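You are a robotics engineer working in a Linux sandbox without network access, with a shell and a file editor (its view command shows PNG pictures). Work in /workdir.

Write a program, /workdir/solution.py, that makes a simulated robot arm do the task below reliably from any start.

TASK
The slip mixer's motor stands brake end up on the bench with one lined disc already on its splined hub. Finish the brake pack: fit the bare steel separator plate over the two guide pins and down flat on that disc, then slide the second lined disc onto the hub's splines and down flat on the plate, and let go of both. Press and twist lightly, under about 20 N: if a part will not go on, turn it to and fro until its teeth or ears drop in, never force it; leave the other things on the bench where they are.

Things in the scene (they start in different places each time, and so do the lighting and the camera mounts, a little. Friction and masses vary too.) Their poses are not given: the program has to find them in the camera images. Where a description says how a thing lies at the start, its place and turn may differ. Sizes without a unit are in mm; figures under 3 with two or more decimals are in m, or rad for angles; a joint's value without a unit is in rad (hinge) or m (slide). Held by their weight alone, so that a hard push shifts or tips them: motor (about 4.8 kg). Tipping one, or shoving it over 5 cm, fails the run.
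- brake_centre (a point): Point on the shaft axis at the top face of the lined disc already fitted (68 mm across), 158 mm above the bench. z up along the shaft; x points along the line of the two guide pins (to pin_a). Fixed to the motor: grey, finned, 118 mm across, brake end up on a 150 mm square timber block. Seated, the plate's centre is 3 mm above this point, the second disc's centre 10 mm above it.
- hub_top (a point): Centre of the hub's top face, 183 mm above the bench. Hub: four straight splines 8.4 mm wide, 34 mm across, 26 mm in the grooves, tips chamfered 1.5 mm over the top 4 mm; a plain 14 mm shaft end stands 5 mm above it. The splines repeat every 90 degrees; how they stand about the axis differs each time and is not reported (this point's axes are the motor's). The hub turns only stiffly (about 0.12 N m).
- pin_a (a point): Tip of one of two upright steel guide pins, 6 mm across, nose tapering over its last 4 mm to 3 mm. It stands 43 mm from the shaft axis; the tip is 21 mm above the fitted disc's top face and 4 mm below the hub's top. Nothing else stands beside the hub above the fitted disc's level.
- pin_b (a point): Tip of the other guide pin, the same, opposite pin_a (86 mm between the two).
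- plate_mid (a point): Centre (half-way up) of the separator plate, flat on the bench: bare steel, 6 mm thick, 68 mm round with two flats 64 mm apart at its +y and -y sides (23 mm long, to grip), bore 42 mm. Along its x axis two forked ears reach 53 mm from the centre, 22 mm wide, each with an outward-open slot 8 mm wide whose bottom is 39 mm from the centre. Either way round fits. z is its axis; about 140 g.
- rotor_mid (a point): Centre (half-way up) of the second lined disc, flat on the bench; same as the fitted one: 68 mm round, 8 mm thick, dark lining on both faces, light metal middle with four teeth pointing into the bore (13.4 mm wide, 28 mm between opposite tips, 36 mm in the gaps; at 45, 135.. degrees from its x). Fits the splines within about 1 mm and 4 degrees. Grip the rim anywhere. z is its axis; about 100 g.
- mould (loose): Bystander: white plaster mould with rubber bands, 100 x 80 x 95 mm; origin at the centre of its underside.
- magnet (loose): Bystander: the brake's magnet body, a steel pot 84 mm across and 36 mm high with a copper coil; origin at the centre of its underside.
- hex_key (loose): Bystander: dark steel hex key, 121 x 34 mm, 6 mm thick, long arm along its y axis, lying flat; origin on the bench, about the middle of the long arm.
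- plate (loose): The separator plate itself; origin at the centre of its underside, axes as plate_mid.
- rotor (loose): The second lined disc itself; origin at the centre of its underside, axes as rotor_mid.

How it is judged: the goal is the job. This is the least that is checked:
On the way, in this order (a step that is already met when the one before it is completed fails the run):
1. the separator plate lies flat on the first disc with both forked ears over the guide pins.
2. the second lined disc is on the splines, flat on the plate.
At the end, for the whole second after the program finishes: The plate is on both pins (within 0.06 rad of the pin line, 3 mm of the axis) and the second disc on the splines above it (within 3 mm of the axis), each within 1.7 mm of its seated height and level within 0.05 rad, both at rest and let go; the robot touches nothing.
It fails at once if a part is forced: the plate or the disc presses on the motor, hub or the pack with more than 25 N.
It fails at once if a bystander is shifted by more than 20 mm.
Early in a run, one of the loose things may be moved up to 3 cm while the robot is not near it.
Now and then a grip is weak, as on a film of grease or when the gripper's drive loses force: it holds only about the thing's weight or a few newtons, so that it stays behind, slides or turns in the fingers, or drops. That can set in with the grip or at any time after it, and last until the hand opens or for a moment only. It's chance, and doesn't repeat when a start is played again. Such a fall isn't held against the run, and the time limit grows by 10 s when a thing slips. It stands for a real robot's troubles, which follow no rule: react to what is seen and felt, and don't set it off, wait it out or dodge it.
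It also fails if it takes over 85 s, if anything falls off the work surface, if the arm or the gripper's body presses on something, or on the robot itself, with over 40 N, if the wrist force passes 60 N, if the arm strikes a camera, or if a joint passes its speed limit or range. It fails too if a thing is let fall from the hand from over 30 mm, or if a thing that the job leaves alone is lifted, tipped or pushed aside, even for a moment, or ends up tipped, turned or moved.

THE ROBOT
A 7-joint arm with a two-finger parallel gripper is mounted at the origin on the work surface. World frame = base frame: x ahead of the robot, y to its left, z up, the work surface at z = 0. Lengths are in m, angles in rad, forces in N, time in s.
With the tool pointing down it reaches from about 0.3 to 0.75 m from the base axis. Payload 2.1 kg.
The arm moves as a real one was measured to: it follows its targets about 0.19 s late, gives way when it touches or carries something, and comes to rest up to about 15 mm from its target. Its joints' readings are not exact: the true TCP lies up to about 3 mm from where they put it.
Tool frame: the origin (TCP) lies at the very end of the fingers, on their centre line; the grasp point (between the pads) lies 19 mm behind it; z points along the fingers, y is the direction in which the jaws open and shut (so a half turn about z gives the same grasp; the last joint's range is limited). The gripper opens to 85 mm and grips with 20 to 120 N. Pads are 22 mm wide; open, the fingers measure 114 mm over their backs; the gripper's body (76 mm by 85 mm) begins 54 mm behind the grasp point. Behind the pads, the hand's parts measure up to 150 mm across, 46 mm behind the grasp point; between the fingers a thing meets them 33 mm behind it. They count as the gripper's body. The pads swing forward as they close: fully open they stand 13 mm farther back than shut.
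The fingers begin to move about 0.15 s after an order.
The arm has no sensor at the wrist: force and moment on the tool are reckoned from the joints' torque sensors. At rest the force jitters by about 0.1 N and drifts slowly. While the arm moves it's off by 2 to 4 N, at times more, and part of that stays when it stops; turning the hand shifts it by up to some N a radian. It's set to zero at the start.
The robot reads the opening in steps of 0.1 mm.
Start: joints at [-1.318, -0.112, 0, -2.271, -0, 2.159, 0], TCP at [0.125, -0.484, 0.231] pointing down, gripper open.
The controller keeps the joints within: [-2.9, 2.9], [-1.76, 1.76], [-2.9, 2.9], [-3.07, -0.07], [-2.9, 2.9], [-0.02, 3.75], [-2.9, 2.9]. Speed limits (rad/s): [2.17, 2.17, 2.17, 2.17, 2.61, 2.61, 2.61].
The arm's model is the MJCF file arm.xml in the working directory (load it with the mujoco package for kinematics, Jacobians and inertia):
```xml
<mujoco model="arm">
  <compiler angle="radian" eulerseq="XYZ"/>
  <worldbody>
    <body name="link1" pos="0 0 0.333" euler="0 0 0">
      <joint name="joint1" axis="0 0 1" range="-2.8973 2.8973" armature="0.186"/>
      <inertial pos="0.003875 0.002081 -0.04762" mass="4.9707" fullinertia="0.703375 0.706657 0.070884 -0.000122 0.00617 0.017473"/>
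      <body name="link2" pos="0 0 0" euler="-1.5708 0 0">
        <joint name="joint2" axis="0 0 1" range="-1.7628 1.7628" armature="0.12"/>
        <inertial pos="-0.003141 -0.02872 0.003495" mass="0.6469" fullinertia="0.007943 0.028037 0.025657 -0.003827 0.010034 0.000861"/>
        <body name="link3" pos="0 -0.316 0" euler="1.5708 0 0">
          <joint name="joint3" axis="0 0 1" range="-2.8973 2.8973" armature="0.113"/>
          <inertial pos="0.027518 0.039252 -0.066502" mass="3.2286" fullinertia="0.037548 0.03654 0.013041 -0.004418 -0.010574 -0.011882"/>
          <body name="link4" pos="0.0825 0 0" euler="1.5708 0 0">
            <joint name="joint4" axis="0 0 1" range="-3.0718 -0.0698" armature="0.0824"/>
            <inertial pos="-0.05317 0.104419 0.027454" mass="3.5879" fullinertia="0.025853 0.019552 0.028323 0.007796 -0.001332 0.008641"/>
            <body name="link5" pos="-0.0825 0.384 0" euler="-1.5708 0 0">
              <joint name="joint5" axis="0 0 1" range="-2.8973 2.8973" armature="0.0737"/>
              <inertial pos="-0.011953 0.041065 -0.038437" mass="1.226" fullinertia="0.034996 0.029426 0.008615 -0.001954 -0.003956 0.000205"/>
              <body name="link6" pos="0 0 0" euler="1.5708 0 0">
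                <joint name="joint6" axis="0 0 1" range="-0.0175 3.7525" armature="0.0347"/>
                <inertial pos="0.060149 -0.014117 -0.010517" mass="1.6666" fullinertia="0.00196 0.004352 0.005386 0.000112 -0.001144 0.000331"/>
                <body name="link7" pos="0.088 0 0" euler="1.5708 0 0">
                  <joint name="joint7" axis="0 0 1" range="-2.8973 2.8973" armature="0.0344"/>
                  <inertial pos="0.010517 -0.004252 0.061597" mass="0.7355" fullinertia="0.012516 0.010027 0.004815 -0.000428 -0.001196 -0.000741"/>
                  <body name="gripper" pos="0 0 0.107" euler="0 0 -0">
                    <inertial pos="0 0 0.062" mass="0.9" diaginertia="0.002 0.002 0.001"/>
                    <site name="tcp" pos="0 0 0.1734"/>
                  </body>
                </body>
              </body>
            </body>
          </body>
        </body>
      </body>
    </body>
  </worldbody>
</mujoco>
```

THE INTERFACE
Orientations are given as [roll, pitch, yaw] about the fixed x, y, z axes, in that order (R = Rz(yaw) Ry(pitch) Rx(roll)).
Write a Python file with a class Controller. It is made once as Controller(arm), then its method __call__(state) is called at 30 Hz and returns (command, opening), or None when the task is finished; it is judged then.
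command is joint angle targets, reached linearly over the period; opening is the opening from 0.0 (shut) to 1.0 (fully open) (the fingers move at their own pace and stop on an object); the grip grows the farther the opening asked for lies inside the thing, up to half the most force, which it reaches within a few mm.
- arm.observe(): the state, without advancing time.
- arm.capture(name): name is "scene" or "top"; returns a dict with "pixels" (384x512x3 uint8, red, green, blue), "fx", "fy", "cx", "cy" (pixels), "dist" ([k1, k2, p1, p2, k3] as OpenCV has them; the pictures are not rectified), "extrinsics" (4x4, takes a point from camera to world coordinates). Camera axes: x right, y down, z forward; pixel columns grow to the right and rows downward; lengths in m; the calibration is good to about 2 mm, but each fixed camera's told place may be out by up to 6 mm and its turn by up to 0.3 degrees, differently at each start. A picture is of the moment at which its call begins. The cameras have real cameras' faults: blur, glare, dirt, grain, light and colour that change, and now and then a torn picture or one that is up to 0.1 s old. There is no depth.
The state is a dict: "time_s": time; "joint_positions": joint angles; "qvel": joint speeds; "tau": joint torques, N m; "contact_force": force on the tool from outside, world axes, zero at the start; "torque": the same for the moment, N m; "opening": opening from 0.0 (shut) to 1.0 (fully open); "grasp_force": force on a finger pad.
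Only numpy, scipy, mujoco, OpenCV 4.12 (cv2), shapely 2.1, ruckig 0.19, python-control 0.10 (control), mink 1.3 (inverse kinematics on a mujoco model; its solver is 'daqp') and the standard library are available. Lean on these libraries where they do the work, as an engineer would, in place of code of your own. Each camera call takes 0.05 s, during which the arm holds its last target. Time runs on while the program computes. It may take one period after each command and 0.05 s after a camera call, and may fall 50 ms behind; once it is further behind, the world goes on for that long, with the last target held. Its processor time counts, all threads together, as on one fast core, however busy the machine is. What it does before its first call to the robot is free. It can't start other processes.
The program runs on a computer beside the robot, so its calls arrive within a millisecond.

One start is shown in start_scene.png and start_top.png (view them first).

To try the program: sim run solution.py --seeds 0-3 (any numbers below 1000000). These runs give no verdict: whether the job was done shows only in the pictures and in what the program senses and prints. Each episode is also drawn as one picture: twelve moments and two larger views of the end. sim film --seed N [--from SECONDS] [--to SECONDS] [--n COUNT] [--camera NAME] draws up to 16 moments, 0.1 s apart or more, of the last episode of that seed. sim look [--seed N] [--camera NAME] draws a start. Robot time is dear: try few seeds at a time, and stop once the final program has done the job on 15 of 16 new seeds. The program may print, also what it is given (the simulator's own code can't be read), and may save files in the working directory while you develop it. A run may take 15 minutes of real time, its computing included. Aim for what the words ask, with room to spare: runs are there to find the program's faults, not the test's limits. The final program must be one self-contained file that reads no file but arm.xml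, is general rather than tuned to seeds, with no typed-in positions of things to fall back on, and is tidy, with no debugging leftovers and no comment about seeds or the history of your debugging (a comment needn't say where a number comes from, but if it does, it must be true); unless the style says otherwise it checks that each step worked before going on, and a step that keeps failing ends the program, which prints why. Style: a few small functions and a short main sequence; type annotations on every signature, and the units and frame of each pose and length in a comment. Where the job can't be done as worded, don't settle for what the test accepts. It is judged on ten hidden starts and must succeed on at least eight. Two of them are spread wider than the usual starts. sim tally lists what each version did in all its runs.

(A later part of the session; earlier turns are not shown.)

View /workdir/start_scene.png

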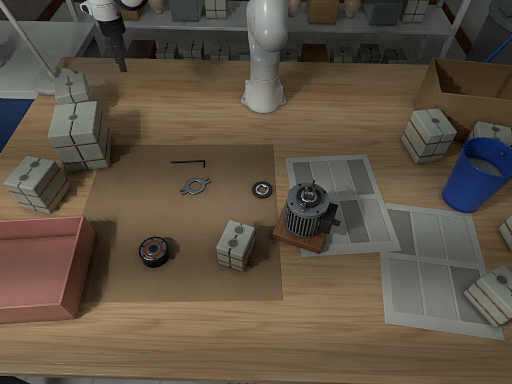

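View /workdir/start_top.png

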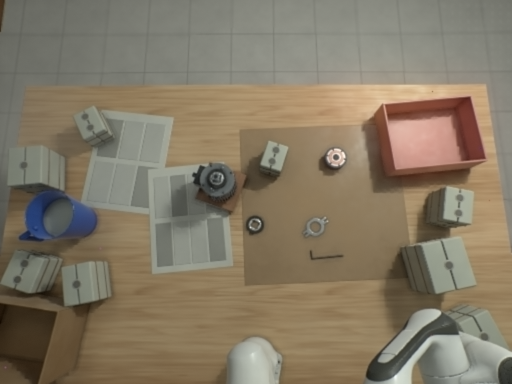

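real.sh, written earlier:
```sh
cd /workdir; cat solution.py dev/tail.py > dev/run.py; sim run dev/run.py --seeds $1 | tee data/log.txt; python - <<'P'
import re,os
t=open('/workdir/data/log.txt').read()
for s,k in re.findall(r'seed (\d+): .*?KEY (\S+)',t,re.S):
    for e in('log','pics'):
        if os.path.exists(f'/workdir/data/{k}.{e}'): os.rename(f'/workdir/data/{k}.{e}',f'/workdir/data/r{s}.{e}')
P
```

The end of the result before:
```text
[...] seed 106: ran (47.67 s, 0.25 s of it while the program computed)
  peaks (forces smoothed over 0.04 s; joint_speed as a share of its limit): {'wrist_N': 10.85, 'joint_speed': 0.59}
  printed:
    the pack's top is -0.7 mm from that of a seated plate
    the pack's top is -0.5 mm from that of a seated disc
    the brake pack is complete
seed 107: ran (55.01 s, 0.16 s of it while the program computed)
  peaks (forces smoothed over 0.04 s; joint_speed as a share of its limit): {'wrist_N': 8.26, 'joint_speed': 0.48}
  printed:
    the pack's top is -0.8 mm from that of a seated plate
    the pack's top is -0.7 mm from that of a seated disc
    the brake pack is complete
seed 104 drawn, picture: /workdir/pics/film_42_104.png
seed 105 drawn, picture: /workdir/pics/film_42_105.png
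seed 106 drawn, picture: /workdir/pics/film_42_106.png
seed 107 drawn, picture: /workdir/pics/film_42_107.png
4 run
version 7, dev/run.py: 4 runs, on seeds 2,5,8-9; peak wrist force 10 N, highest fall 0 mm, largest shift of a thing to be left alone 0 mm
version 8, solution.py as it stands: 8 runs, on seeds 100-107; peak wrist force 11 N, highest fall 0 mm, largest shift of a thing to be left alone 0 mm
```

```bash
cd /workdir && sim run solution.py --seeds 108-111 | tee data/final_c.txt; sim tally | tail -1
```

```text
seed 108: ran (49.61 s, 0.49 s of it while the program computed)
  peaks (forces smoothed over 0.04 s; joint_speed as a share of its limit): {'wrist_N': 10.7, 'joint_speed': 0.64}
  printed:
    the motor has moved
    the pack's top is -0.8 mm from that of a seated plate
    the pack's top is -0.9 mm from that of a seated disc
    the brake pack is complete
seed 109: ran (48.78 s, 0.23 s of it while the program computed)
  peaks (forces smoothed over 0.04 s; joint_speed as a share of its limit): {'wrist_N': 7.55, 'joint_speed': 0.46}
  printed:
    the motor has moved
    the pack's top is -0.7 mm from that of a seated plate
    the pack's top is -0.5 mm from that of a seated disc
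    the brake pack is complete
seed 110: stopped at 85.00 s: out of time (85.0 s, 0.89 s of it while the program computed)
  peaks (forces smoothed over 0.04 s; joint_speed as a share of its limit): {'wrist_N': 7.75, 'joint_speed': 0.61}
  printed:
    the motor has moved
    the plate sticks part way down
    the plate sticks part way down
    the plate sticks part way down
    the plate sticks part way down
seed 111: ran (49.75 s, 0.43 s of it while the program computed)
  peaks (forces smoothed over 0.04 s; joint_speed as a share of its limit): {'wrist_N': 7.96, 'joint_speed': 0.47}
  printed:
    the pack's top is -0.6 mm from that of a seated plate
    the pack's top is -0.5 mm from that of a seated disc
    the brake pack is complete
seed 108 drawn, picture: /workdir/pics/film_46_108.png
seed 109 drawn, picture: /workdir/pics/film_46_109.png
seed 110 drawn, picture: /workdir/pics/film_46_110.png
seed 111 drawn, picture: /workdir/pics/film_46_111.png
4 run
version 8, solution.py as it stands: 12 runs, on seeds 100-111; peak wrist force 11 N, highest fall 0 mm, largest shift of a thing to be left alone 0 mm
```

View /workdir/pics/film_46_110.png

```bash
cd /workdir && sim film --seed 110 --from 0 --to 20 --n 12 --camera scene; sim look --seed 110; cat dev/an.py
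```

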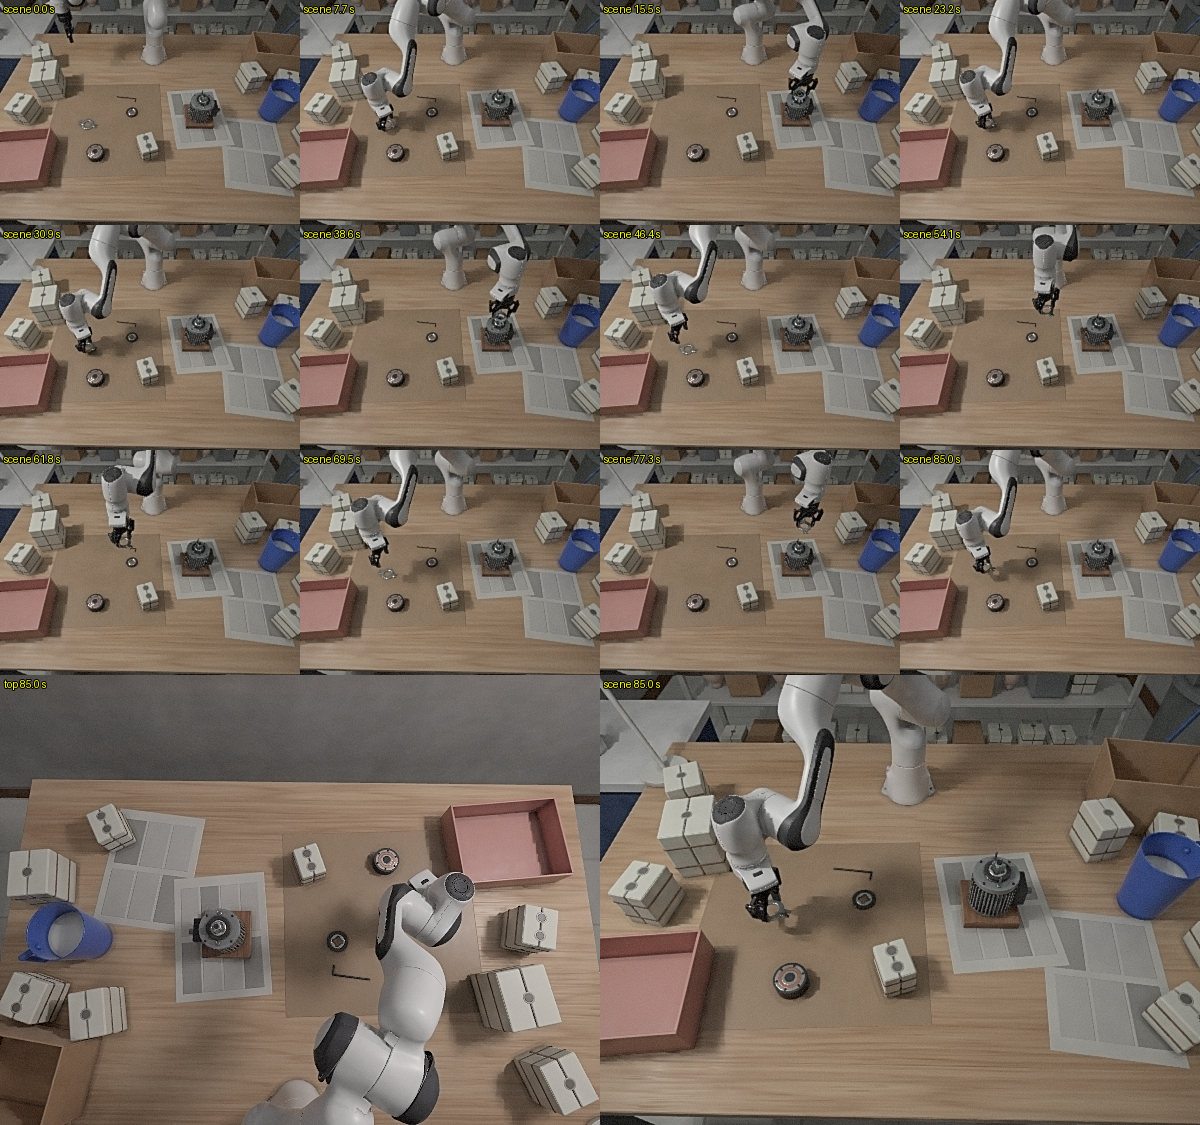

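```text
picture: /workdir/pics/part_2_110.png
picture: /workdir/pics/look_6.png
import pickle,numpy as np,sys
np.set_printoptions(precision=2,suppress=True,linewidth=170)
for f in sys.argv[1:]:
  L=pickle.load(open(f'data/r{f}.log','rb')); print('==',f); C=[]
  for i in range(1,len(L)):
    a,b=L[i-1],L[i]
    y=a['pose'][3]; h=np.array([np.cos(y),np.sin(y)]); tcp=lambda l,k:(l[k][:2]-l['ahead']*h)*1e3
    if a['tag']!=b['tag']:
        if a['tag'].endswith('halve') and 'halve' not in b['tag']: print(f"{a['time_s']:.1f} centred",tcp(a,'goal'),f'yaw {np.degrees(y):.1f} ahead {b["ahead"]*1e3:.2f} lvl {a["level"]*1e3:.1f}'); C.append((tcp(a,'goal'),y))
        if a['tag'].endswith(('sink','slide','lower/touch','grip')): print(f"{a['time_s']:.1f} {a['tag']}",tcp(a,'pose'),f'yaw {np.degrees(y):.1f} lvl {a["level"]*1e3:.1f} datum {b["datum"]*1e3:.1f} op {a["opening"]:.3f}')
    if 'halve' in a['tag'] and np.linalg.norm(a['goal'][:2]-b['goal'][:2])>.0022: print('      hit',tcp(b,'pose'),f'lvl {a["level"]*1e3:.1f}')
  R=lambda y:np.array([[np.cos(y),-np.sin(y)],[np.sin(y),np.cos(y)]])
  for (c0,y0),(c1,y1) in zip(C,C[1:]):
    if abs(y0-y1)>1.2: o=np.linalg.solve(R(y0)-R(y1),c1-c0); print('offset',o,'axis',c0+R(y0)@o)
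```

```bash
cd /workdir && cp dev/tail.py dev/tail_full.py && sed -i "s/        if s.key is None:/        if st['time_s']>22: o=None\n        if s.key is None:/" dev/tail.py && bash dev/real.sh 110; cp dev/tail_full.py dev/tail.py; python dev/an.py 110; python dev/pl.py data/r110.log 12 21
```

```text
seed 110: ran (23.32 s, 0.24 s of it while the program computed)
  peaks (forces smoothed over 0.04 s; joint_speed as a share of its limit): {'wrist_N': 7.88, 'joint_speed': 0.6}
  printed:
    KEY k0.335831
    the motor has moved
    the plate sticks part way down
seed 110 drawn, picture: /workdir/pics/film_47_110.png
1 run
== 110
7.4 fetch/lower/touch [ 567.4  -357.52] yaw 76.8 lvl -0.8 datum 0.0 op 1.000
8.4 fetch/grip [ 568.82 -358.51] yaw 76.8 lvl 0.8 datum 0.8 op 0.717
15.1 fit/land/set_down/lower/touch [500.73 227.12] yaw 0.1 lvl 177.4 datum 0.8 op 0.717
16.4 fit/land/set_down/sink [500.79 227.29] yaw 0.1 lvl 173.4 datum 0.8 op 0.717
```

View /workdir/data/a.png

```bash
cd /workdir && python - <<'P'
import pickle,numpy as np
np.set_printoptions(precision=2,suppress=True,linewidth=200)
L=pickle.load(open('data/r110.log','rb'))
for e in L:
    if 14.2<e['time_s']<17.4: print(f"{e['time_s']:.2f}",e['tag'][-22:],e['pose'][:2]*1e3,f"lv {e['level']*1e3:.2f} pr {e['press']:.1f}",e['contact_force'],e['torque'],f"{e['opening']:.3f} {e['grasp_force']:.0f}",e['tilt'])
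P
sim film --seed 110 --from 14 --to 17.5 --n 4 --camera scene
```

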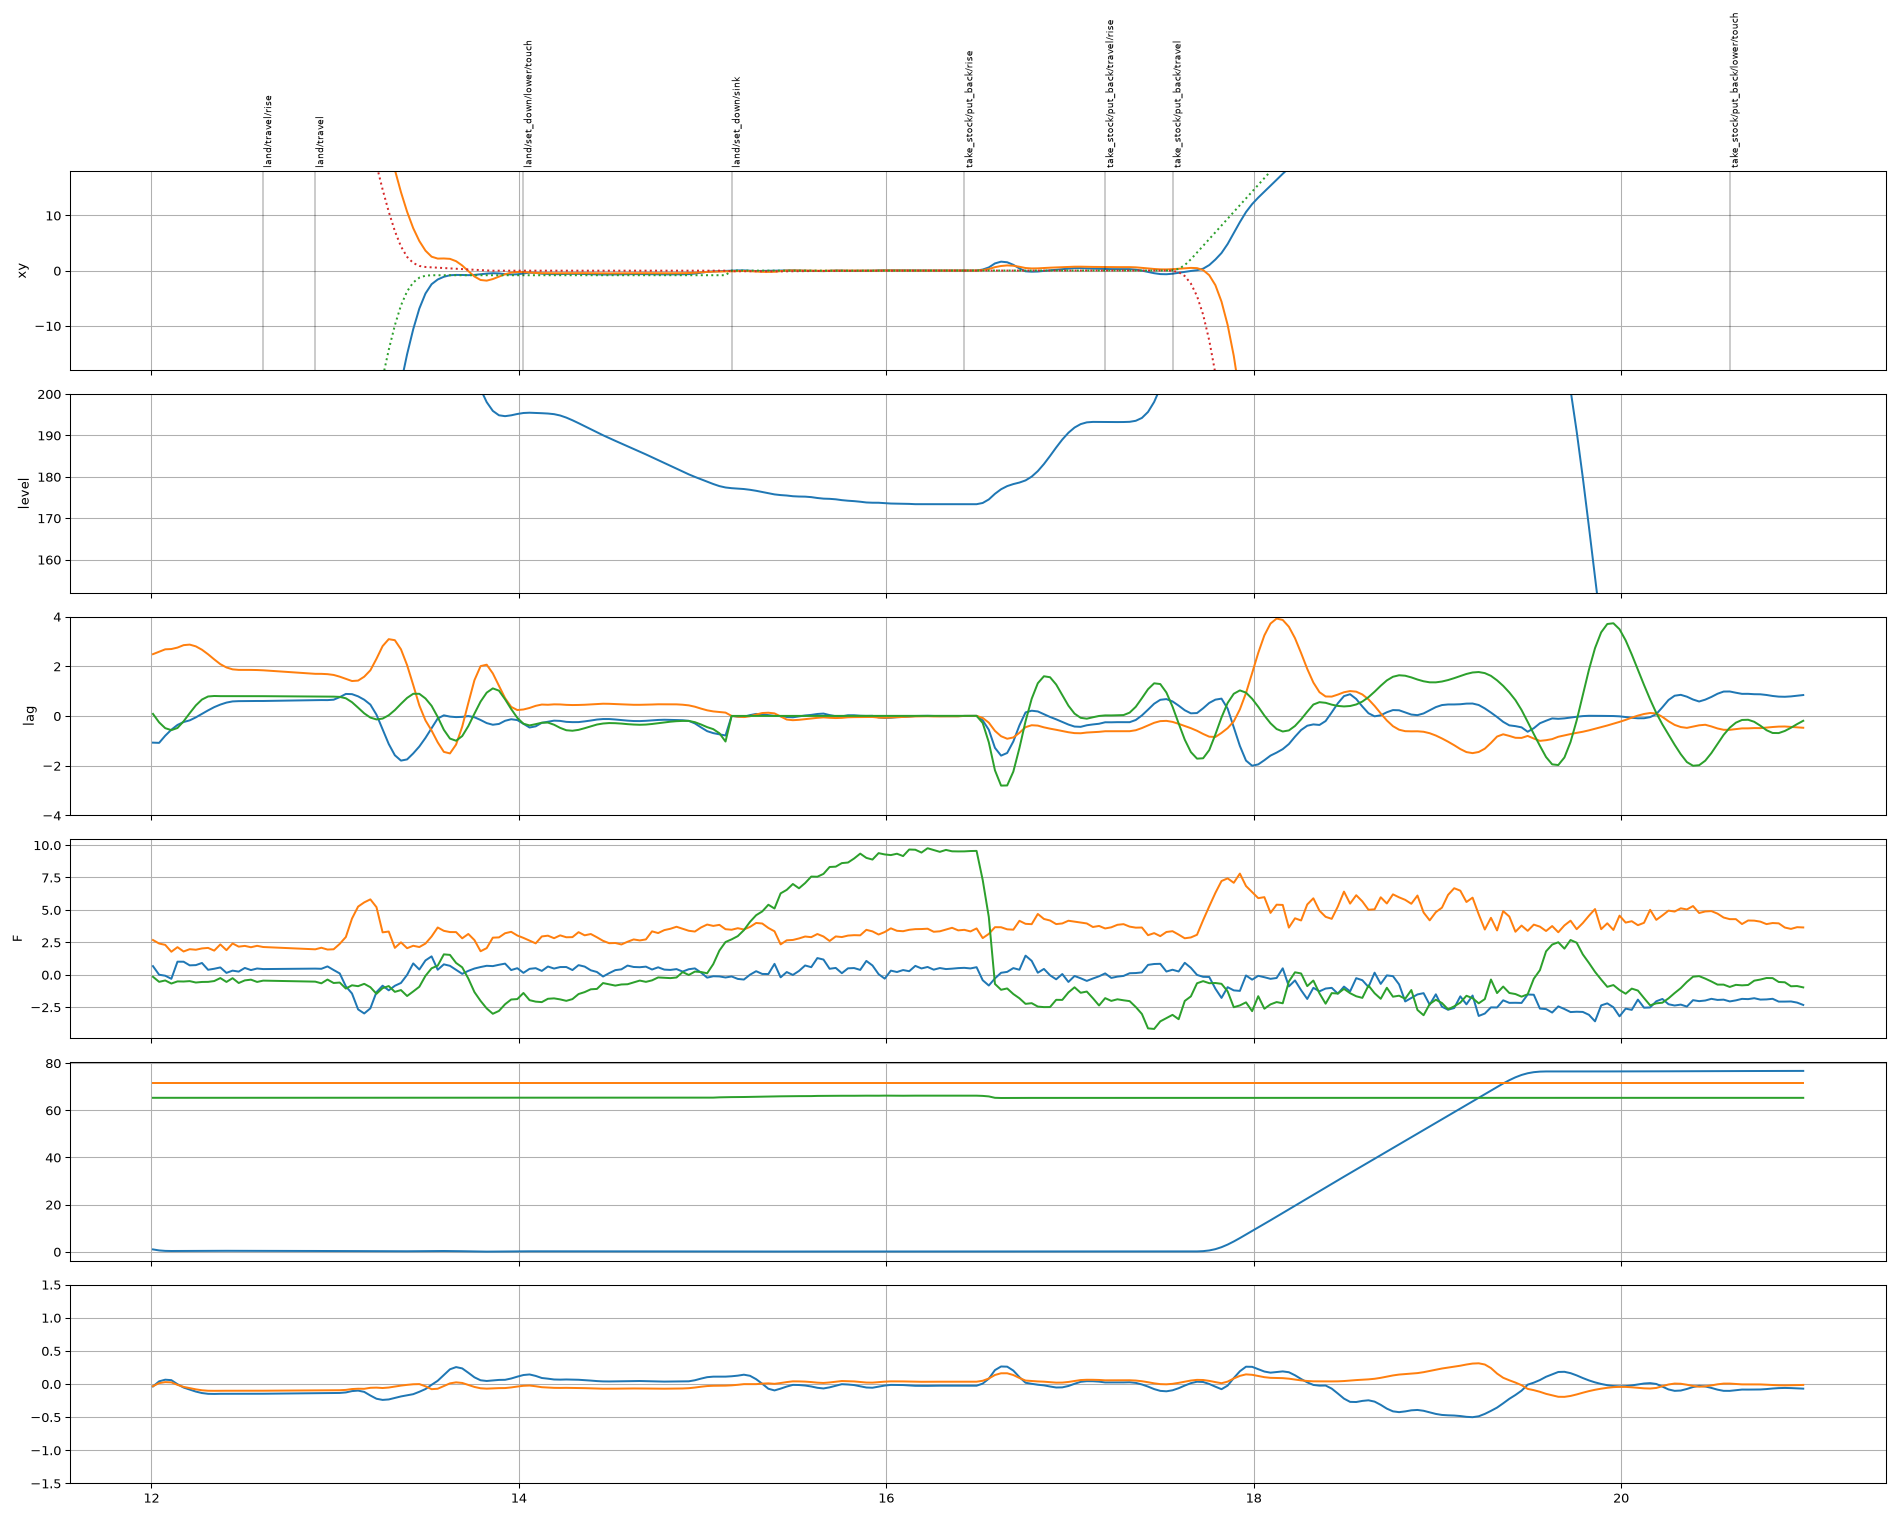

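```text
14.22 d/set_down/lower/touch [500.14 226.8 ] lv 194.78 pr 0.0 [ 0.59  3.03 -1.91] [-0.56  0.13  0.26] 0.717 65 [ 0.06 -0.06]
14.26 d/set_down/lower/touch [500.18 226.81] lv 194.27 pr 0.0 [ 0.59  2.89 -2.02] [-0.52  0.12  0.26] 0.717 65 [ 0.07 -0.06]
14.29 d/set_down/lower/touch [500.19 226.82] lv 193.63 pr 0.0 [ 0.36  2.9  -1.89] [-0.55  0.08  0.24] 0.717 65 [ 0.06 -0.06]
14.32 d/set_down/lower/touch [500.19 226.82] lv 192.93 pr 0.0 [ 0.74  3.28 -1.5 ] [-0.62  0.09  0.28] 0.717 65 [ 0.06 -0.06]
14.36 d/set_down/lower/touch [500.16 226.81] lv 192.19 pr 0.0 [ 0.62  3.04 -1.34] [-0.68  0.08  0.29] 0.717 65 [ 0.06 -0.06]
14.39 d/set_down/lower/touch [500.13 226.79] lv 191.45 pr 0.0 [ 0.34  3.14 -1.13] [-0.65  0.04  0.26] 0.717 65 [ 0.05 -0.07]
14.43 d/set_down/lower/touch [500.09 226.78] lv 190.71 pr 0.0 [ 0.21  2.88 -1.1 ] [-0.64 -0.    0.22] 0.717 65 [ 0.04 -0.07]
14.46 d/set_down/lower/touch [500.07 226.77] lv 190.01 pr 0.0 [-0.14  2.61 -0.65] [-0.64 -0.1   0.17] 0.717 65 [ 0.04 -0.07]
14.49 d/set_down/lower/touch [500.07 226.77] lv 189.32 pr 0.0 [ 0.12  2.43 -0.75] [-0.61 -0.06  0.17] 0.717 65 [ 0.04 -0.07]
14.53 d/set_down/lower/touch [500.09 226.78] lv 188.66 pr 0.0 [ 0.35  2.44 -0.84] [-0.61 -0.01  0.2 ] 0.717 65 [ 0.04 -0.07]
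14.56 d/set_down/lower/touch [500.11 226.79] lv 188.01 pr 0.0 [ 0.41  2.33 -0.76] [-0.62  0.02  0.21] 0.717 65 [ 0.04 -0.07]
14.59 d/set_down/lower/touch [500.13 226.8 ] lv 187.36 pr 0.0 [ 0.7   2.54 -0.74] [-0.62  0.03  0.24] 0.717 65 [ 0.04 -0.07]
14.62 d/set_down/lower/touch [500.15 226.81] lv 186.71 pr 0.0 [ 0.59  2.72 -0.6 ] [-0.67 -0.02  0.24] 0.717 65 [ 0.04 -0.07]
14.66 d/set_down/lower/touch [500.15 226.81] lv 186.06 pr 0.0 [ 0.57  2.64 -0.45] [-0.67  0.01  0.24] 0.717 65 [ 0.04 -0.07]
14.69 d/set_down/lower/touch [500.14 226.81] lv 185.38 pr 0.0 [ 0.62  2.72 -0.55] [-0.7   0.02  0.25] 0.717 65 [ 0.04 -0.07]
14.72 d/set_down/lower/touch [500.12 226.8 ] lv 184.69 pr 0.0 [ 0.4   3.34 -0.44] [-0.77  0.01  0.28] 0.717 65 [ 0.04 -0.07]
14.76 d/set_down/lower/touch [500.11 226.79] lv 183.99 pr 0.0 [ 0.57  3.21 -0.21] [-0.78 -0.02  0.27] 0.717 65 [ 0.04 -0.07]
14.79 d/set_down/lower/touch [500.1  226.79] lv 183.29 pr 0.0 [ 0.39  3.44 -0.24] [-0.82 -0.02  0.26] 0.717 65 [ 0.04 -0.07]
14.82 d/set_down/lower/touch [500.1  226.79] lv 182.60 pr 0.0 [ 0.37  3.54 -0.27] [-0.81 -0.06  0.26] 0.717 65 [ 0.04 -0.07]
14.86 d/set_down/lower/touch [500.11 226.79] lv 181.91 pr 0.0 [ 0.43  3.7  -0.22] [-0.87 -0.05  0.28] 0.717 65 [ 0.04 -0.07]
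14.89 d/set_down/lower/touch [500.12 226.81] lv 181.23 pr 0.0 [0.24 3.54 0.2 ] [-0.88 -0.08  0.28] 0.717 65 [ 0.04 -0.07]
14.93 d/set_down/lower/touch [500.14 226.83] lv 180.57 pr 0.0 [ 0.42  3.39 -0.02] [-0.85 -0.12  0.25] 0.717 65 [ 0.04 -0.06]
14.96 d/set_down/lower/touch [500.25 226.89] lv 179.95 pr 0.0 [0.48 3.33 0.24] [-0.88 -0.2   0.24] 0.717 65 [ 0.06 -0.05]
14.99 d/set_down/lower/touch [500.41 226.96] lv 179.38 pr 0.0 [0.16 3.64 0.21] [-0.86 -0.27  0.21] 0.717 65 [ 0.08 -0.04]
15.03 d/set_down/lower/touch [500.56 227.03] lv 178.82 pr 0.0 [-0.23  3.87  0.11] [-0.9  -0.32  0.19] 0.717 65 [ 0.1  -0.03]
15.06 d/set_down/lower/touch [500.64 227.08] lv 178.23 pr 0.0 [-0.12  3.76  0.81] [-0.93 -0.25  0.2 ] 0.717 65 [ 0.11 -0.03]
15.09 d/set_down/lower/touch [500.68 227.1 ] lv 177.73 pr 0.0 [-0.14  3.84  1.86] [-0.99 -0.2   0.24] 0.717 65 [ 0.11 -0.03]
15.12 d/set_down/lower/touch [500.73 227.12] lv 177.40 pr 0.0 [-0.22  3.51  2.52] [-1.01 -0.14  0.22] 0.717 66 [ 0.11 -0.03]
15.16 fit/land/set_down/sink [500.79 227.16] lv 177.23 pr 5.4 [-0.14  3.47  2.72] [-1.03 -0.07  0.23] 0.717 66 [ 0.12 -0.02]
15.19 fit/land/set_down/sink [500.81 227.18] lv 177.13 pr 5.8 [-0.33  3.58  2.97] [-1.03 -0.05  0.23] 0.717 66 [ 0.12 -0.01]
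15.22 fit/land/set_down/sink [500.82 227.2 ] lv 177.02 pr 6.1 [-0.38  3.49  3.43] [-1.06 -0.04  0.24] 0.717 66 [ 0.14 -0.  ]
15.26 fit/land/set_down/sink [500.75 227.17] lv 176.84 pr 6.5 [-0.    3.68  4.07] [-1.04 -0.13  0.24] 0.717 66 [ 0.12 -0.  ]
15.29 fit/land/set_down/sink [500.71 227.1 ] lv 176.60 pr 6.7 [0.27 3.99 4.59] [-0.94 -0.21  0.22] 0.717 66 [ 0.07 -0.  ]
15.32 fit/land/set_down/sink [500.73 227.04] lv 176.31 pr 7.0 [0.06 3.95 4.88] [-0.88 -0.11  0.22] 0.717 66 [0. 0.]
15.36 fit/land/set_down/sink [500.76 227.03] lv 176.00 pr 7.2 [0.05 3.6  5.39] [-0.86 -0.03  0.2 ] 0.717 66 [-0.07  0.01]
15.39 fit/land/set_down/sink [500.78 227.06] lv 175.72 pr 7.5 [0.83 3.35 5.1 ] [-0.91 -0.29  0.18] 0.717 66 [-0.1  0. ]
15.43 fit/land/set_down/sink [500.78 227.17] lv 175.56 pr 7.9 [-0.21  2.34  6.27] [-1.16 -0.    0.23] 0.717 66 [-0.07  0.01]
15.46 fit/land/set_down/sink [500.82 227.29] lv 175.46 pr 8.2 [0.2  2.65 6.54] [-1.24 -0.03  0.26] 0.717 66 [-0.04  0.03]
15.49 fit/land/set_down/sink [500.83 227.3 ] lv 175.28 pr 8.6 [-0.02  2.68  6.99] [-1.16  0.03  0.25] 0.717 66 [-0.01  0.04]
15.53 fit/land/set_down/sink [500.79 227.29] lv 175.21 pr 9.0 [0.29 2.79 6.66] [-1.14 -0.04  0.26] 0.717 66 [-0.02  0.04]
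15.56 fit/land/set_down/sink [500.76 227.27] lv 175.18 pr 9.4 [0.71 2.94 7.06] [-1.14 -0.11  0.26] 0.717 66 [-0.02  0.03]
15.59 fit/land/set_down/sink [500.74 227.26] lv 175.07 pr 9.7 [0.58 2.89 7.57] [-1.12 -0.07  0.26] 0.717 66 [-0.04  0.03]
15.62 fit/land/set_down/sink [500.71 227.25] lv 174.86 pr 10.0 [1.28 3.14 7.55] [-1.06 -0.25  0.25] 0.717 66 [-0.06  0.02]
15.66 fit/land/set_down/sink [500.69 227.24] lv 174.70 pr 10.0 [1.17 2.95 7.77] [-1.1  -0.15  0.26] 0.717 66 [-0.07  0.01]
15.69 fit/land/set_down/sink [500.75 227.26] lv 174.65 pr 10.0 [0.45 2.6  8.31] [-1.19  0.03  0.27] 0.717 66 [-0.05  0.02]
15.72 fit/land/set_down/sink [500.79 227.28] lv 174.54 pr 10.0 [0.52 2.95 8.33] [-1.15  0.03  0.27] 0.717 66 [-0.03  0.03]
15.76 fit/land/set_down/sink [500.78 227.28] lv 174.34 pr 10.0 [0.11 2.9  8.61] [-1.15  0.02  0.25] 0.717 66 [-0.    0.04]
15.79 fit/land/set_down/sink [500.74 227.26] lv 174.20 pr 10.0 [0.49 3.01 8.65] [-1.15 -0.05  0.25] 0.717 66 [-0.01  0.04]
15.82 fit/land/set_down/sink [500.74 227.26] lv 174.10 pr 10.0 [0.51 3.05 8.96] [-1.15 -0.05  0.27] 0.717 66 [-0.02  0.04]
15.86 fit/land/set_down/sink [500.76 227.27] lv 173.95 pr 10.0 [0.37 3.04 9.34] [-1.19  0.02  0.28] 0.717 66 [-0.04  0.03]
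15.89 fit/land/set_down/sink [500.76 227.27] lv 173.78 pr 10.0 [1.06 3.46 9.01] [-1.16 -0.11  0.28] 0.717 66 [-0.05  0.02]
15.93 fit/land/set_down/sink [500.76 227.27] lv 173.72 pr 10.0 [0.71 3.34 8.88] [-1.23 -0.04  0.3 ] 0.717 66 [-0.06  0.02]
15.96 fit/land/set_down/sink [500.82 227.3 ] lv 173.71 pr 10.0 [0.04 3.1  9.37] [-1.32  0.18  0.3 ] 0.717 66 [-0.04  0.03]
15.99 fit/land/set_down/sink [500.84 227.31] lv 173.62 pr 10.0 [-0.31  3.29  9.27] [-1.27  0.16  0.3 ] 0.717 66 [-0.02  0.03]
16.02 fit/land/set_down/sink [500.83 227.3 ] lv 173.52 pr 10.0 [0.31 3.58 9.22] [-1.24  0.04  0.3 ] 0.717 66 [-0.01  0.04]
16.06 fit/land/set_down/sink [500.81 227.29] lv 173.49 pr 10.0 [0.2  3.38 9.33] [-1.24  0.07  0.31] 0.717 66 [-0.02  0.04]
16.09 fit/land/set_down/sink [500.81 227.29] lv 173.49 pr 10.0 [0.36 3.35 9.15] [-1.24  0.06  0.3 ] 0.717 66 [-0.02  0.04]
16.12 fit/land/set_down/sink [500.8  227.29] lv 173.43 pr 10.0 [0.27 3.46 9.66] [-1.24  0.07  0.31] 0.717 66 [-0.02  0.04]
16.16 fit/land/set_down/sink [500.78 227.28] lv 173.36 pr 10.0 [0.68 3.51 9.64] [-1.24  0.01  0.3 ] 0.717 66 [-0.03  0.03]
16.19 fit/land/set_down/sink [500.78 227.28] lv 173.36 pr 10.0 [0.48 3.52 9.42] [-1.26  0.02  0.31] 0.717 66 [-0.03  0.03]
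16.23 fit/land/set_down/sink [500.78 227.28] lv 173.35 pr 10.0 [0.59 3.55 9.75] [-1.24  0.02  0.31] 0.717 66 [-0.03  0.03]
16.26 fit/land/set_down/sink [500.79 227.29] lv 173.36 pr 10.0 [0.39 3.31 9.61] [-1.27  0.06  0.32] 0.717 66 [-0.03  0.03]
16.29 fit/land/set_down/sink [500.79 227.28] lv 173.36 pr 10.0 [0.51 3.34 9.47] [-1.27  0.05  0.3 ] 0.717 66 [-0.03  0.03]
16.32 fit/land/set_down/sink [500.8  227.28] lv 173.36 pr 10.0 [0.43 3.48 9.62] [-1.26  0.07  0.31] 0.717 66 [-0.03  0.03]
16.36 fit/land/set_down/sink [500.79 227.28] lv 173.36 pr 10.0 [0.46 3.62 9.52] [-1.26  0.05  0.3 ] 0.717 66 [-0.03  0.03]
16.39 fit/land/set_down/sink [500.79 227.29] lv 173.36 pr 10.0 [0.51 3.42 9.51] [-1.26  0.06  0.32] 0.717 66 [-0.03  0.03]
16.43 ke_stock/put_back/rise [500.8  227.29] lv 173.36 pr 0.0 [0.53 3.46 9.51] [-1.26  0.06  0.31] 0.717 66 [-0.03  0.03]
16.46 ke_stock/put_back/rise [500.79 227.28] lv 173.36 pr 0.0 [0.48 3.34 9.54] [-1.26  0.06  0.33] 0.717 66 [-0.03  0.03]
16.49 ke_stock/put_back/rise [500.79 227.28] lv 173.36 pr 0.0 [0.58 3.57 9.55] [-1.26  0.05  0.31] 0.717 66 [-0.03  0.03]
16.52 ke_stock/put_back/rise [500.97 227.37] lv 173.65 pr 0.0 [-0.43  2.82  7.31] [-1.34  0.35  0.33] 0.717 66 [0.01 0.05]
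16.56 ke_stock/put_back/rise [501.36 227.56] lv 174.51 pr 0.0 [-0.84  3.15  4.44] [-1.04  0.26  0.26] 0.717 66 [0.08 0.08]
16.59 ke_stock/put_back/rise [502.08 227.89] lv 175.87 pr 0.0 [-0.29  3.66 -0.72] [-0.8 -0.1  0.2] 0.717 65 [0.21 0.14]
16.62 ke_stock/put_back/rise [502.4  228.11] lv 176.97 pr 0.0 [ 0.14  3.66 -1.17] [-0.61 -0.17  0.16] 0.717 65 [0.26 0.16]
16.66 ke_stock/put_back/rise [502.29 228.21] lv 177.73 pr 0.0 [ 0.22  3.5  -1.06] [-0.67 -0.11  0.22] 0.717 65 [0.26 0.16]
16.69 ke_stock/put_back/rise [501.83 228.15] lv 178.22 pr 0.0 [ 0.51  3.47 -1.49] [-0.64  0.    0.26] 0.717 65 [0.2  0.13]
16.73 ke_stock/put_back/rise [501.18 227.97] lv 178.59 pr 0.0 [ 0.38  4.16 -1.82] [-0.76  0.08  0.33] 0.717 65 [0.1  0.09]
16.76 ke_stock/put_back/rise [500.65 227.74] lv 179.10 pr 0.0 [ 1.47  3.92 -2.25] [-0.88 -0.04  0.4 ] 0.717 65 [0.02 0.05]
16.79 ke_stock/put_back/rise [500.59 227.66] lv 180.02 pr 0.0 [ 1.06  3.9  -2.2 ] [-0.85  0.09  0.37] 0.717 65 [0.   0.04]
16.82 ke_stock/put_back/rise [500.62 227.68] lv 181.35 pr 0.0 [ 0.15  4.68 -2.46] [-0.82  0.13  0.36] 0.717 65 [-0.01  0.04]
16.86 ke_stock/put_back/rise [500.73 227.75] lv 183.05 pr 0.0 [ 0.44  4.3  -2.5 ] [-0.79  0.08  0.34] 0.717 65 [-0.02  0.03]
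16.89 ke_stock/put_back/rise [500.84 227.8 ] lv 185.01 pr 0.0 [-0.05  4.18 -2.5 ] [-0.71  0.01  0.26] 0.717 65 [-0.04  0.03]
16.93 ke_stock/put_back/rise [500.93 227.85] lv 187.05 pr 0.0 [-0.36  3.9  -1.94] [-0.68 -0.02  0.21] 0.717 65 [-0.05  0.02]
16.96 ke_stock/put_back/rise [501.04 227.9 ] lv 188.97 pr 0.0 [ 0.05  3.95 -1.95] [-0.69 -0.    0.23] 0.717 65 [-0.05  0.02]
16.99 ke_stock/put_back/rise [501.14 227.94] lv 190.61 pr 0.0 [-0.56  4.16 -1.37] [-0.69 -0.08  0.2 ] 0.717 65 [-0.03  0.03]
17.02 ke_stock/put_back/rise [501.22 227.98] lv 191.87 pr 0.0 [-0.1   4.09 -0.97] [-0.77 -0.06  0.25] 0.717 65 [0.   0.04]
17.06 ke_stock/put_back/rise [501.24 227.98] lv 192.70 pr 0.0 [-0.28  4.03 -1.4 ] [-0.72 -0.08  0.22] 0.717 65 [0.03 0.06]
17.09 ke_stock/put_back/rise [501.17 227.96] lv 193.12 pr 0.0 [-0.48  3.95 -1.3 ] [-0.68 -0.02  0.24] 0.717 65 [0.04 0.06]
17.12 ke_stock/put_back/rise [501.14 227.94] lv 193.23 pr 0.0 [-0.3   3.68 -1.82] [-0.68 -0.    0.23] 0.717 65 [0.04 0.06]
17.16 ke_stock/put_back/rise [501.11 227.93] lv 193.22 pr 0.0 [-0.12  3.76 -2.38] [-0.68  0.02  0.25] 0.717 65 [0.03 0.06]
17.19 k/put_back/travel/rise [501.05 227.9 ] lv 193.20 pr 0.0 [ 0.1   3.56 -1.81] [-0.69  0.03  0.24] 0.717 65 [0.02 0.05]
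17.23 k/put_back/travel/rise [501.05 227.9 ] lv 193.20 pr 0.0 [-0.25  3.65 -2.02] [-0.72  0.04  0.24] 0.717 65 [0.02 0.05]
17.26 k/put_back/travel/rise [501.05 227.9 ] lv 193.19 pr 0.0 [-0.15  3.85 -1.9 ] [-0.71  0.02  0.25] 0.717 65 [0.02 0.05]
17.29 k/put_back/travel/rise [501.05 227.9 ] lv 193.20 pr 0.0 [-0.1   3.9  -1.98] [-0.72  0.02  0.26] 0.717 65 [0.02 0.05]
17.32 k/put_back/travel/rise [501.05 227.9 ] lv 193.25 pr 0.0 [ 0.11  3.71 -2.04] [-0.67 -0.    0.24] 0.717 65 [0.03 0.06]
17.36 k/put_back/travel/rise [500.96 227.86] lv 193.50 pr 0.0 [ 0.13  3.63 -2.5 ] [-0.71 -0.    0.24] 0.717 65 [0.02 0.05]
17.39 k/put_back/travel/rise [500.78 227.78] lv 194.19 pr 0.0 [ 0.18  3.64 -3.03] [-0.67  0.04  0.25] 0.717 65 [-0.01  0.04]
picture: /workdir/pics/part_3_110.png
```

```bash
cd /workdir && cat > dev/z.py <<'P'
import pickle,sys,numpy as np,cv2
sys.path.insert(0,'.')
import solution as S
np.set_printoptions(precision=4,suppress=True,linewidth=200)
p=pickle.load(open(f'data/r{sys.argv[1]}.pics','rb'))
print([n[0] for n,c in p])
V=[S.View([c for n,c in p[:5]]),S.View([c for n,c in p[5:10]])]
P=S.find_motor(V); print(P)
for v,q in zip(V,P): print([S.pin_evidence(v,q+[0,0,a]) for a in (0,np.pi/2)])
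sc=[i for i,(n,c) in enumerate(p) if n=='scene'][-5:]
sets=[(p[:5],V[0],P[0]),(p[5:10],V[1],P[1])]
v=S.View([p[i][1] for i in sc]); q,d=S.fit_motor(v,P[1][:2],0.04); print(q,d); sets.append(([p[i] for i in sc],v,q))
out=[]
for shots,v,q in sets:
    im=np.median([c['pixels'] for n,c in shots],0).astype(np.uint8)
    c=v.project(q[:2],0.16); x,y=int(c[0])-35,int(c[1])-35
    z=cv2.resize(im[y:y+70,x:x+70,::-1],None,fx=8,fy=8,interpolation=cv2.INTER_CUBIC); z=cv2.convertScaleAbs(z,alpha=1.4); z2=z.copy()
    for s in(1,-1):
        u=(v.project(q[:2]+s*.043*S.heading(q[2]),0.179)-[x,y]+.5)*8; cv2.circle(z2,tuple(int(k) for k in u),5,(0,0,255),1)
    out.append(np.vstack([z,z2]))
cv2.imwrite('data/b.png',np.hstack(out))
P
python dev/z.py 110
```

View /workdir/data/b.png

```text
['t', 't', 't', 't', 't', 's', 's', 's', 's', 's', 't', 't', 't', 's', 's', 's', 't', 't', 't', 's', 's', 's', 's', 's', 's', 's', 's']
[[0.5013 0.248  0.0011]
 [0.5239 0.2476 0.0011]]
[np.float32(0.032319147), np.float32(0.020924887)]
[np.float32(1.2238349), np.float32(0.027755022)]
[ 0.5112  0.2271 -0.0015] 0.43013796210289
```

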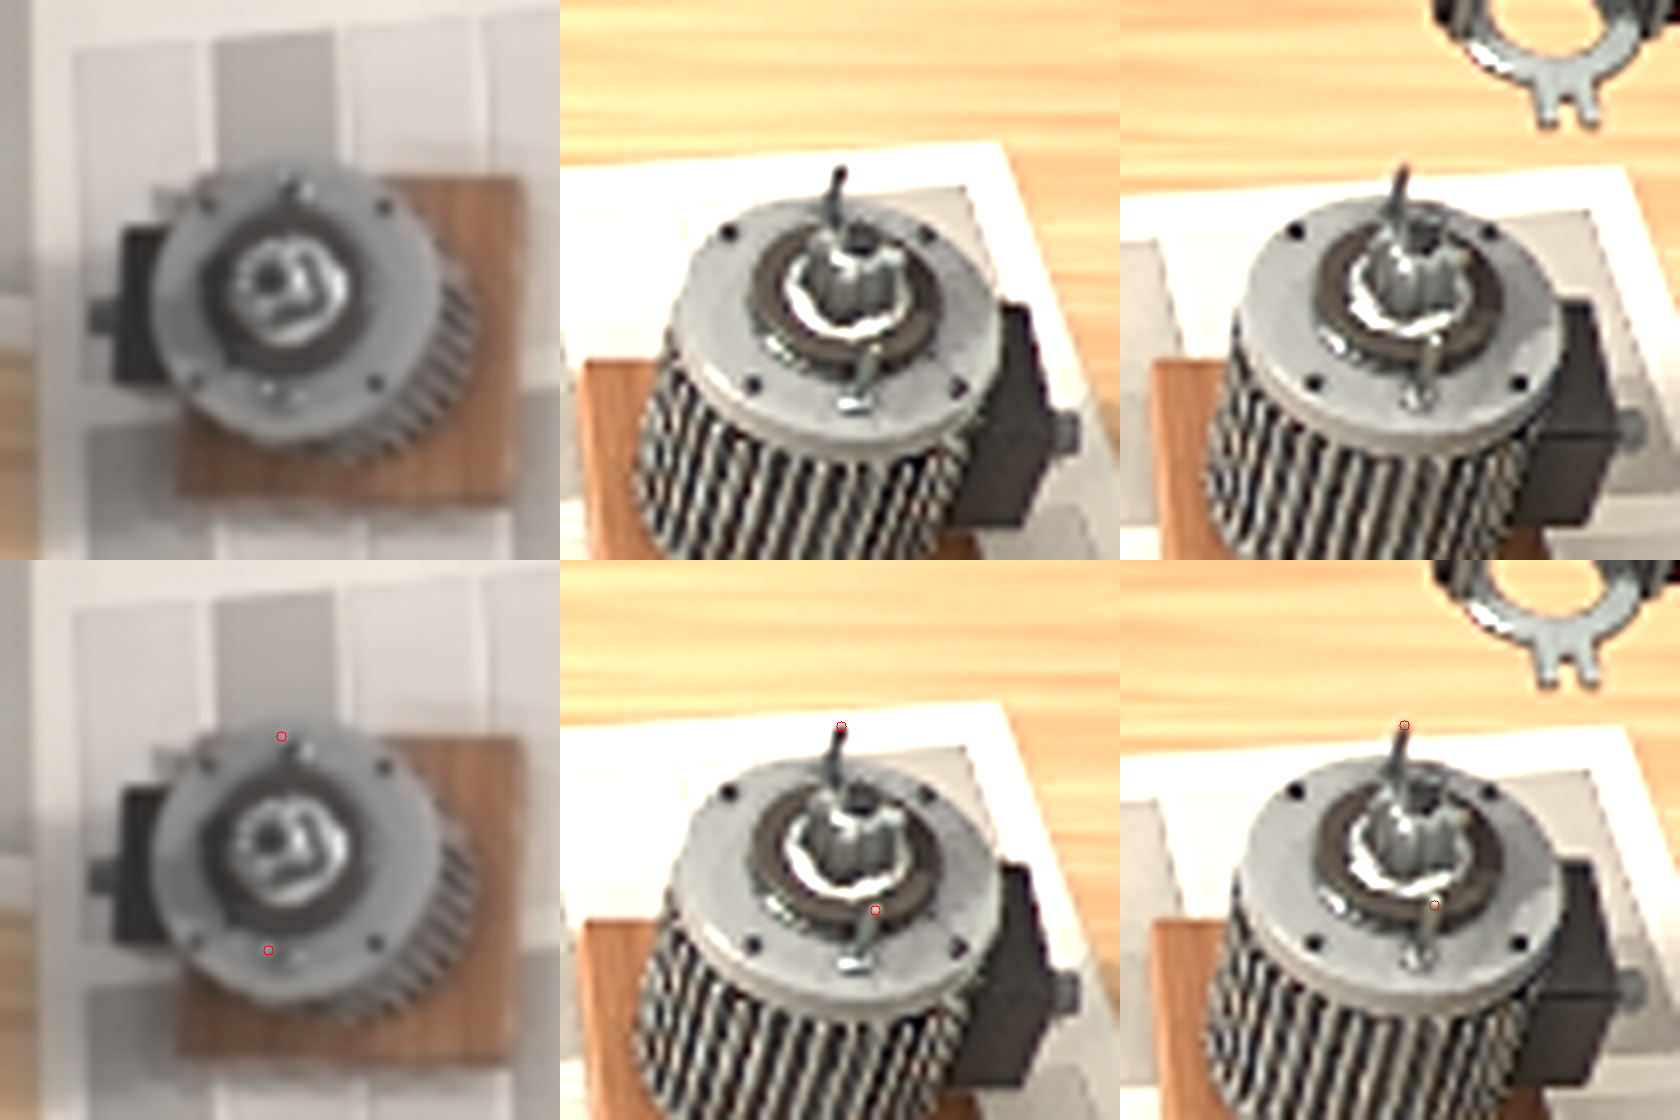

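```bash
cd /workdir && python dev/an.py 2 5 8 9 6 7 | grep -E "==|land|fit/set_down|slide"; sed -n 1,25p dev/v6.py; cat dev/m1.py; python - <<'P'
import pickle,sys,numpy as np
sys.path.insert(0,'.')
import solution as S
np.set_printoptions(precision=1,suppress=True)
d=pickle.load(open('data/g0.pkl','rb')); print(type(d), d.keys() if isinstance(d,dict) else len(d))
P
```

```text
== 2
13.9 fit/land/set_down/lower/touch [612.31 188.19] yaw -28.7 lvl 182.8 datum 0.4 op 0.716
23.0 fit/set_down/lower/touch [614.04 181.54] yaw -28.8 lvl 158.2 datum 0.4 op 0.716
23.5 fit/set_down/sink [614.07 181.55] yaw -28.8 lvl 157.8 datum 0.4 op 0.716
39.4 fit/land/set_down/lower/touch [609.99 183.1 ] yaw -28.7 lvl 183.0 datum 0.4 op 0.760
46.1 fit/set_down/lower/touch [612.45 185.46] yaw 19.3 lvl 182.5 datum 0.4 op 0.760
49.2 fit/slide [610.74 180.23] yaw -56.2 lvl 180.8 datum 0.4 op 0.759
== 5
14.0 fit/land/set_down/lower/touch [530.34 129.73] yaw -15.0 lvl 158.1 datum 0.7 op 0.717
14.5 fit/land/set_down/sink [530.23 129.72] yaw -15.0 lvl 157.9 datum 0.7 op 0.717
31.5 fit/land/set_down/lower/touch [530.49 129.49] yaw -14.9 lvl 182.9 datum 0.7 op 0.759
38.0 fit/set_down/lower/touch [530.81 129.62] yaw 33.1 lvl 183.0 datum 0.7 op 0.759
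39.3 fit/slide [530.09 129.73] yaw 7.5 lvl 180.9 datum 0.7 op 0.759
== 8
14.2 fit/land/set_down/lower/touch [491.24 236.46] yaw 19.7 lvl 178.5 datum 0.5 op 0.714
15.8 fit/land/set_down/sink [490.6 238.8] yaw 19.8 lvl 157.9 datum 0.5 op 0.714
33.9 fit/land/set_down/lower/touch [488.09 238.38] yaw 19.7 lvl 182.8 datum 0.5 op 0.760
40.5 fit/set_down/lower/touch [486.82 241.31] yaw 67.8 lvl 183.0 datum 0.5 op 0.760
41.7 fit/slide [487.58 240.66] yaw 42.2 lvl 181.4 datum 0.5 op 0.760
== 9
13.9 fit/land/set_down/lower/touch [593.14 241.35] yaw 19.3 lvl 171.1 datum 0.7 op 0.714
15.3 fit/land/set_down/sink [593.72 239.15] yaw 19.1 lvl 159.5 datum 0.7 op 0.714
34.7 fit/land/set_down/lower/touch [594.86 239.67] yaw 19.4 lvl 183.1 datum 0.3 op 0.760
41.4 fit/set_down/lower/touch [592.18 240.38] yaw 67.5 lvl 183.0 datum 0.3 op 0.760
42.3 fit/slide [592.43 240.18] yaw 48.7 lvl 181.1 datum 0.3 op 0.760
== 6
12.8 fit/land/set_down/lower/touch [522.92 186.09] yaw -8.1 lvl 158.3 datum 0.5 op 0.719
13.3 fit/land/set_down/sink [523.13 186.17] yaw -8.1 lvl 158.0 datum 0.5 op 0.719
30.4 fit/land/set_down/lower/touch [524.08 185.86] yaw -8.1 lvl 183.1 datum 0.4 op 0.760
37.3 fit/set_down/lower/touch [527.11 188.63] yaw 39.9 lvl 183.0 datum 0.4 op 0.760
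38.3 fit/slide [527.04 187.58] yaw 20.3 lvl 181.5 datum 0.4 op 0.760
== 7
11.4 fit/land/set_down/lower/touch [584.11 167.73] yaw -19.2 lvl 175.9 datum 0.5 op 0.709
13.1 fit/land/set_down/sink [585.03 165.64] yaw -19.2 lvl 160.4 datum 0.5 op 0.708
30.6 fit/land/set_down/lower/touch [585.62 166.1 ] yaw -19.1 lvl 182.6 datum 0.6 op 0.759
37.0 fit/set_down/lower/touch [587.4  165.11] yaw 28.9 lvl 182.9 datum 0.6 op 0.759
39.1 fit/slide [586.96 165.7 ] yaw -19.9 lvl 181.2 datum 0.6 op 0.759
import sys; sys.path.insert(0,'/workdir')
from common import *
from solution import *
import time
cv2.setNumThreads(1)
tiles=[]; D={'plate':[],'disc':[]}
for s in range(20):
    d=load(s); t=time.process_time(); V=[View(d[n]['frames'][:3]) for n in ('top','scene')]
    try: m=find_motor(V)
    except Failed as e: print(s,e); m=np.array([.5,.2,0])
    t1=time.process_time()-t
    F=[fit_bolts(v,m[:2]) for v in V]
    ev=[[round(pin_evidence(v,p+[0,0,q]),2) for q in (0,np.pi/2)] for v,(p,_) in zip(V,F)]
    o=f'{s} {(m*[1e3,1e3,57.3]).round(1)} {[round(f[1],2) for f in F]} {np.array(ev).ravel().round(2)} t{t1:.2f}'
    for part in (PLATE,DISC):
        t=time.process_time(); R=[fit_part(v,part,match_part(v,part,WORKSPACE,m)) for v in V]; dd=R[1][0]-R[0][0]; dy=np.degrees(wrap(dd[2],part.symmetry)); D[part.name].append(dy)
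        o+=f' | q {R[0][1]:.2f} {R[1][1]:.2f} d {(dd[:2]*1e3).round(1)} {dy:.1f} t{time.process_time()-t:.2f}'
    print(o); c=R[0][0][:2]; y=clearest_yaw(V,(c+R[1][0][:2])/2)
    im=np.ascontiguousarray(ortho(d['top'],c[0]-.15,c[0]+.1499,c[1]-.15,c[1]+.1499,0,.001)); h=heading(y+np.pi/2)[::-1]*75
    cv2.line(im,tuple((150+h).astype(int)),tuple((150-h).astype(int)),(255,0,0),2); tiles.append(im)
print({k:np.std(v) for k,v in D.items()})
save('data/a.png',np.vstack([np.hstack(tiles[i:i+5]) for i in range(0,20,5)]))
import sys,os,io,contextlib,pickle; sys.path.insert(0,'/workdir'); os.chdir('/workdir')
from mock import *; import solution as Z
from multiprocessing import Pool
def stack(g):
    o=[]
    while g is not None and hasattr(g,'gi_code'): o.append(g.gi_code.co_name); g=g.gi_yieldfrom
    return '/'.join(x for x in o[2:] if x not in('wait','move'))
def run(a):
    seed,mode=a; S=Sim(seed); r=np.random.default_rng(seed+99); out=io.StringIO()
    if mode:
        t0=r.uniform(7,17) if r.random()<.4 else r.uniform(28,42); dur=r.choice([.3,1,99]); f=r.choice([.3,.6,1.,2.]); st={}
        def weak(s):
            if 'on' not in st and s.d.time>t0 and s.grip>20 and c.hand.held: st['on']=s.d.time; print(f'[weak {s.d.time:.1f} {dur} {f} {stack(c.steps)}]')
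            if 'on' in st and s.ops[-1]>.95: st['off']=1
            return f if 'on' in st and 'off' not in st and s.d.time<st['on']+dur else None
        S.weak=weak
    Z.find_motor=lambda v:np.array([S.motor+np.r_[S.cam+r.normal(0,.001,2),r.normal(0,.007)]]*2)
    Z.clearest_yaw=lambda v,c:r.normal(0,.5)
    class V: eye=np.array([1.22,0,1])
    Z.Eyes.view=lambda s,c,n:(S.advance(.05*n),V)[1]
    Z.fit_bolts=Z.fit_motor=lambda *a:(S.motor.copy(),1.)
    def find(s,part,v,area,m):
        p=S.pose(part.name); S.advance(.3 if area is Z.WORKSPACE else .1)
        if p[2]>.009 or .2<p[4]<2.9: raise Z.Failed('not in sight')
        return np.r_[p[:2]+S.cam+r.normal(0,.0005,2),Z.wrap(p[3]+r.normal(0,.012 if part is Z.PLATE else .04),part.symmetry)]+s.correction,None
    Z.Eyes.find=find; log=[]
    with contextlib.redirect_stdout(out):
        c=Z.Controller(S)
        while S.d.time<110:
            o=c(S.observe())
            if o is None: break
            h=c.hand; log.append(dict(h.state,pose=h.pose,goal=h.goal.copy(),lag=h.lag,level=h.level,tag=stack(c.steps),F=S.F.copy(),plate=S.pose('plate'),disc=S.pose('disc'),press=h.press,motor=S.motor))
            pk=S.peak; S.advance(1/30,*o)
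            if S.peak>max(pk,19): print(f'<{S.peak:.0f}N {S.d.time:.1f} {log[-1]["tag"]}>')
    pickle.dump(log,open(f'data/mock{seed}.pkl','wb'))
    n=sum(1 for a,b in zip(log,log[1:]) if 'centre' in b['tag'] and 'centre' not in a['tag'])
    txt=out.getvalue().replace("the pack's top is ",'').replace('mm from that of a seated ','').replace('the brake pack is complete','done').replace('\n','; ')
    return f'{seed} {S.verdict()} t={S.d.time:.1f} peak {S.peak:.1f} side {S.peak_side:.1f} cam {(S.cam*1e3).round()} centres {n} vmax {max((abs(l["qvel"])/[2.17,2.17,2.17,2.17,2.61,2.61,2.61]).max() for l in log):.2f} '+txt
if __name__=='__main__':
    a,b=map(int,sys.argv[1].split('-'))
    with Pool(4) as p:
        for x in p.imap(run,[(s,len(sys.argv)>2) for s in range(a,b+1)]): print(x,flush=True)
<class 'dict'> dict_keys(['top', 'scene', 'st'])
```

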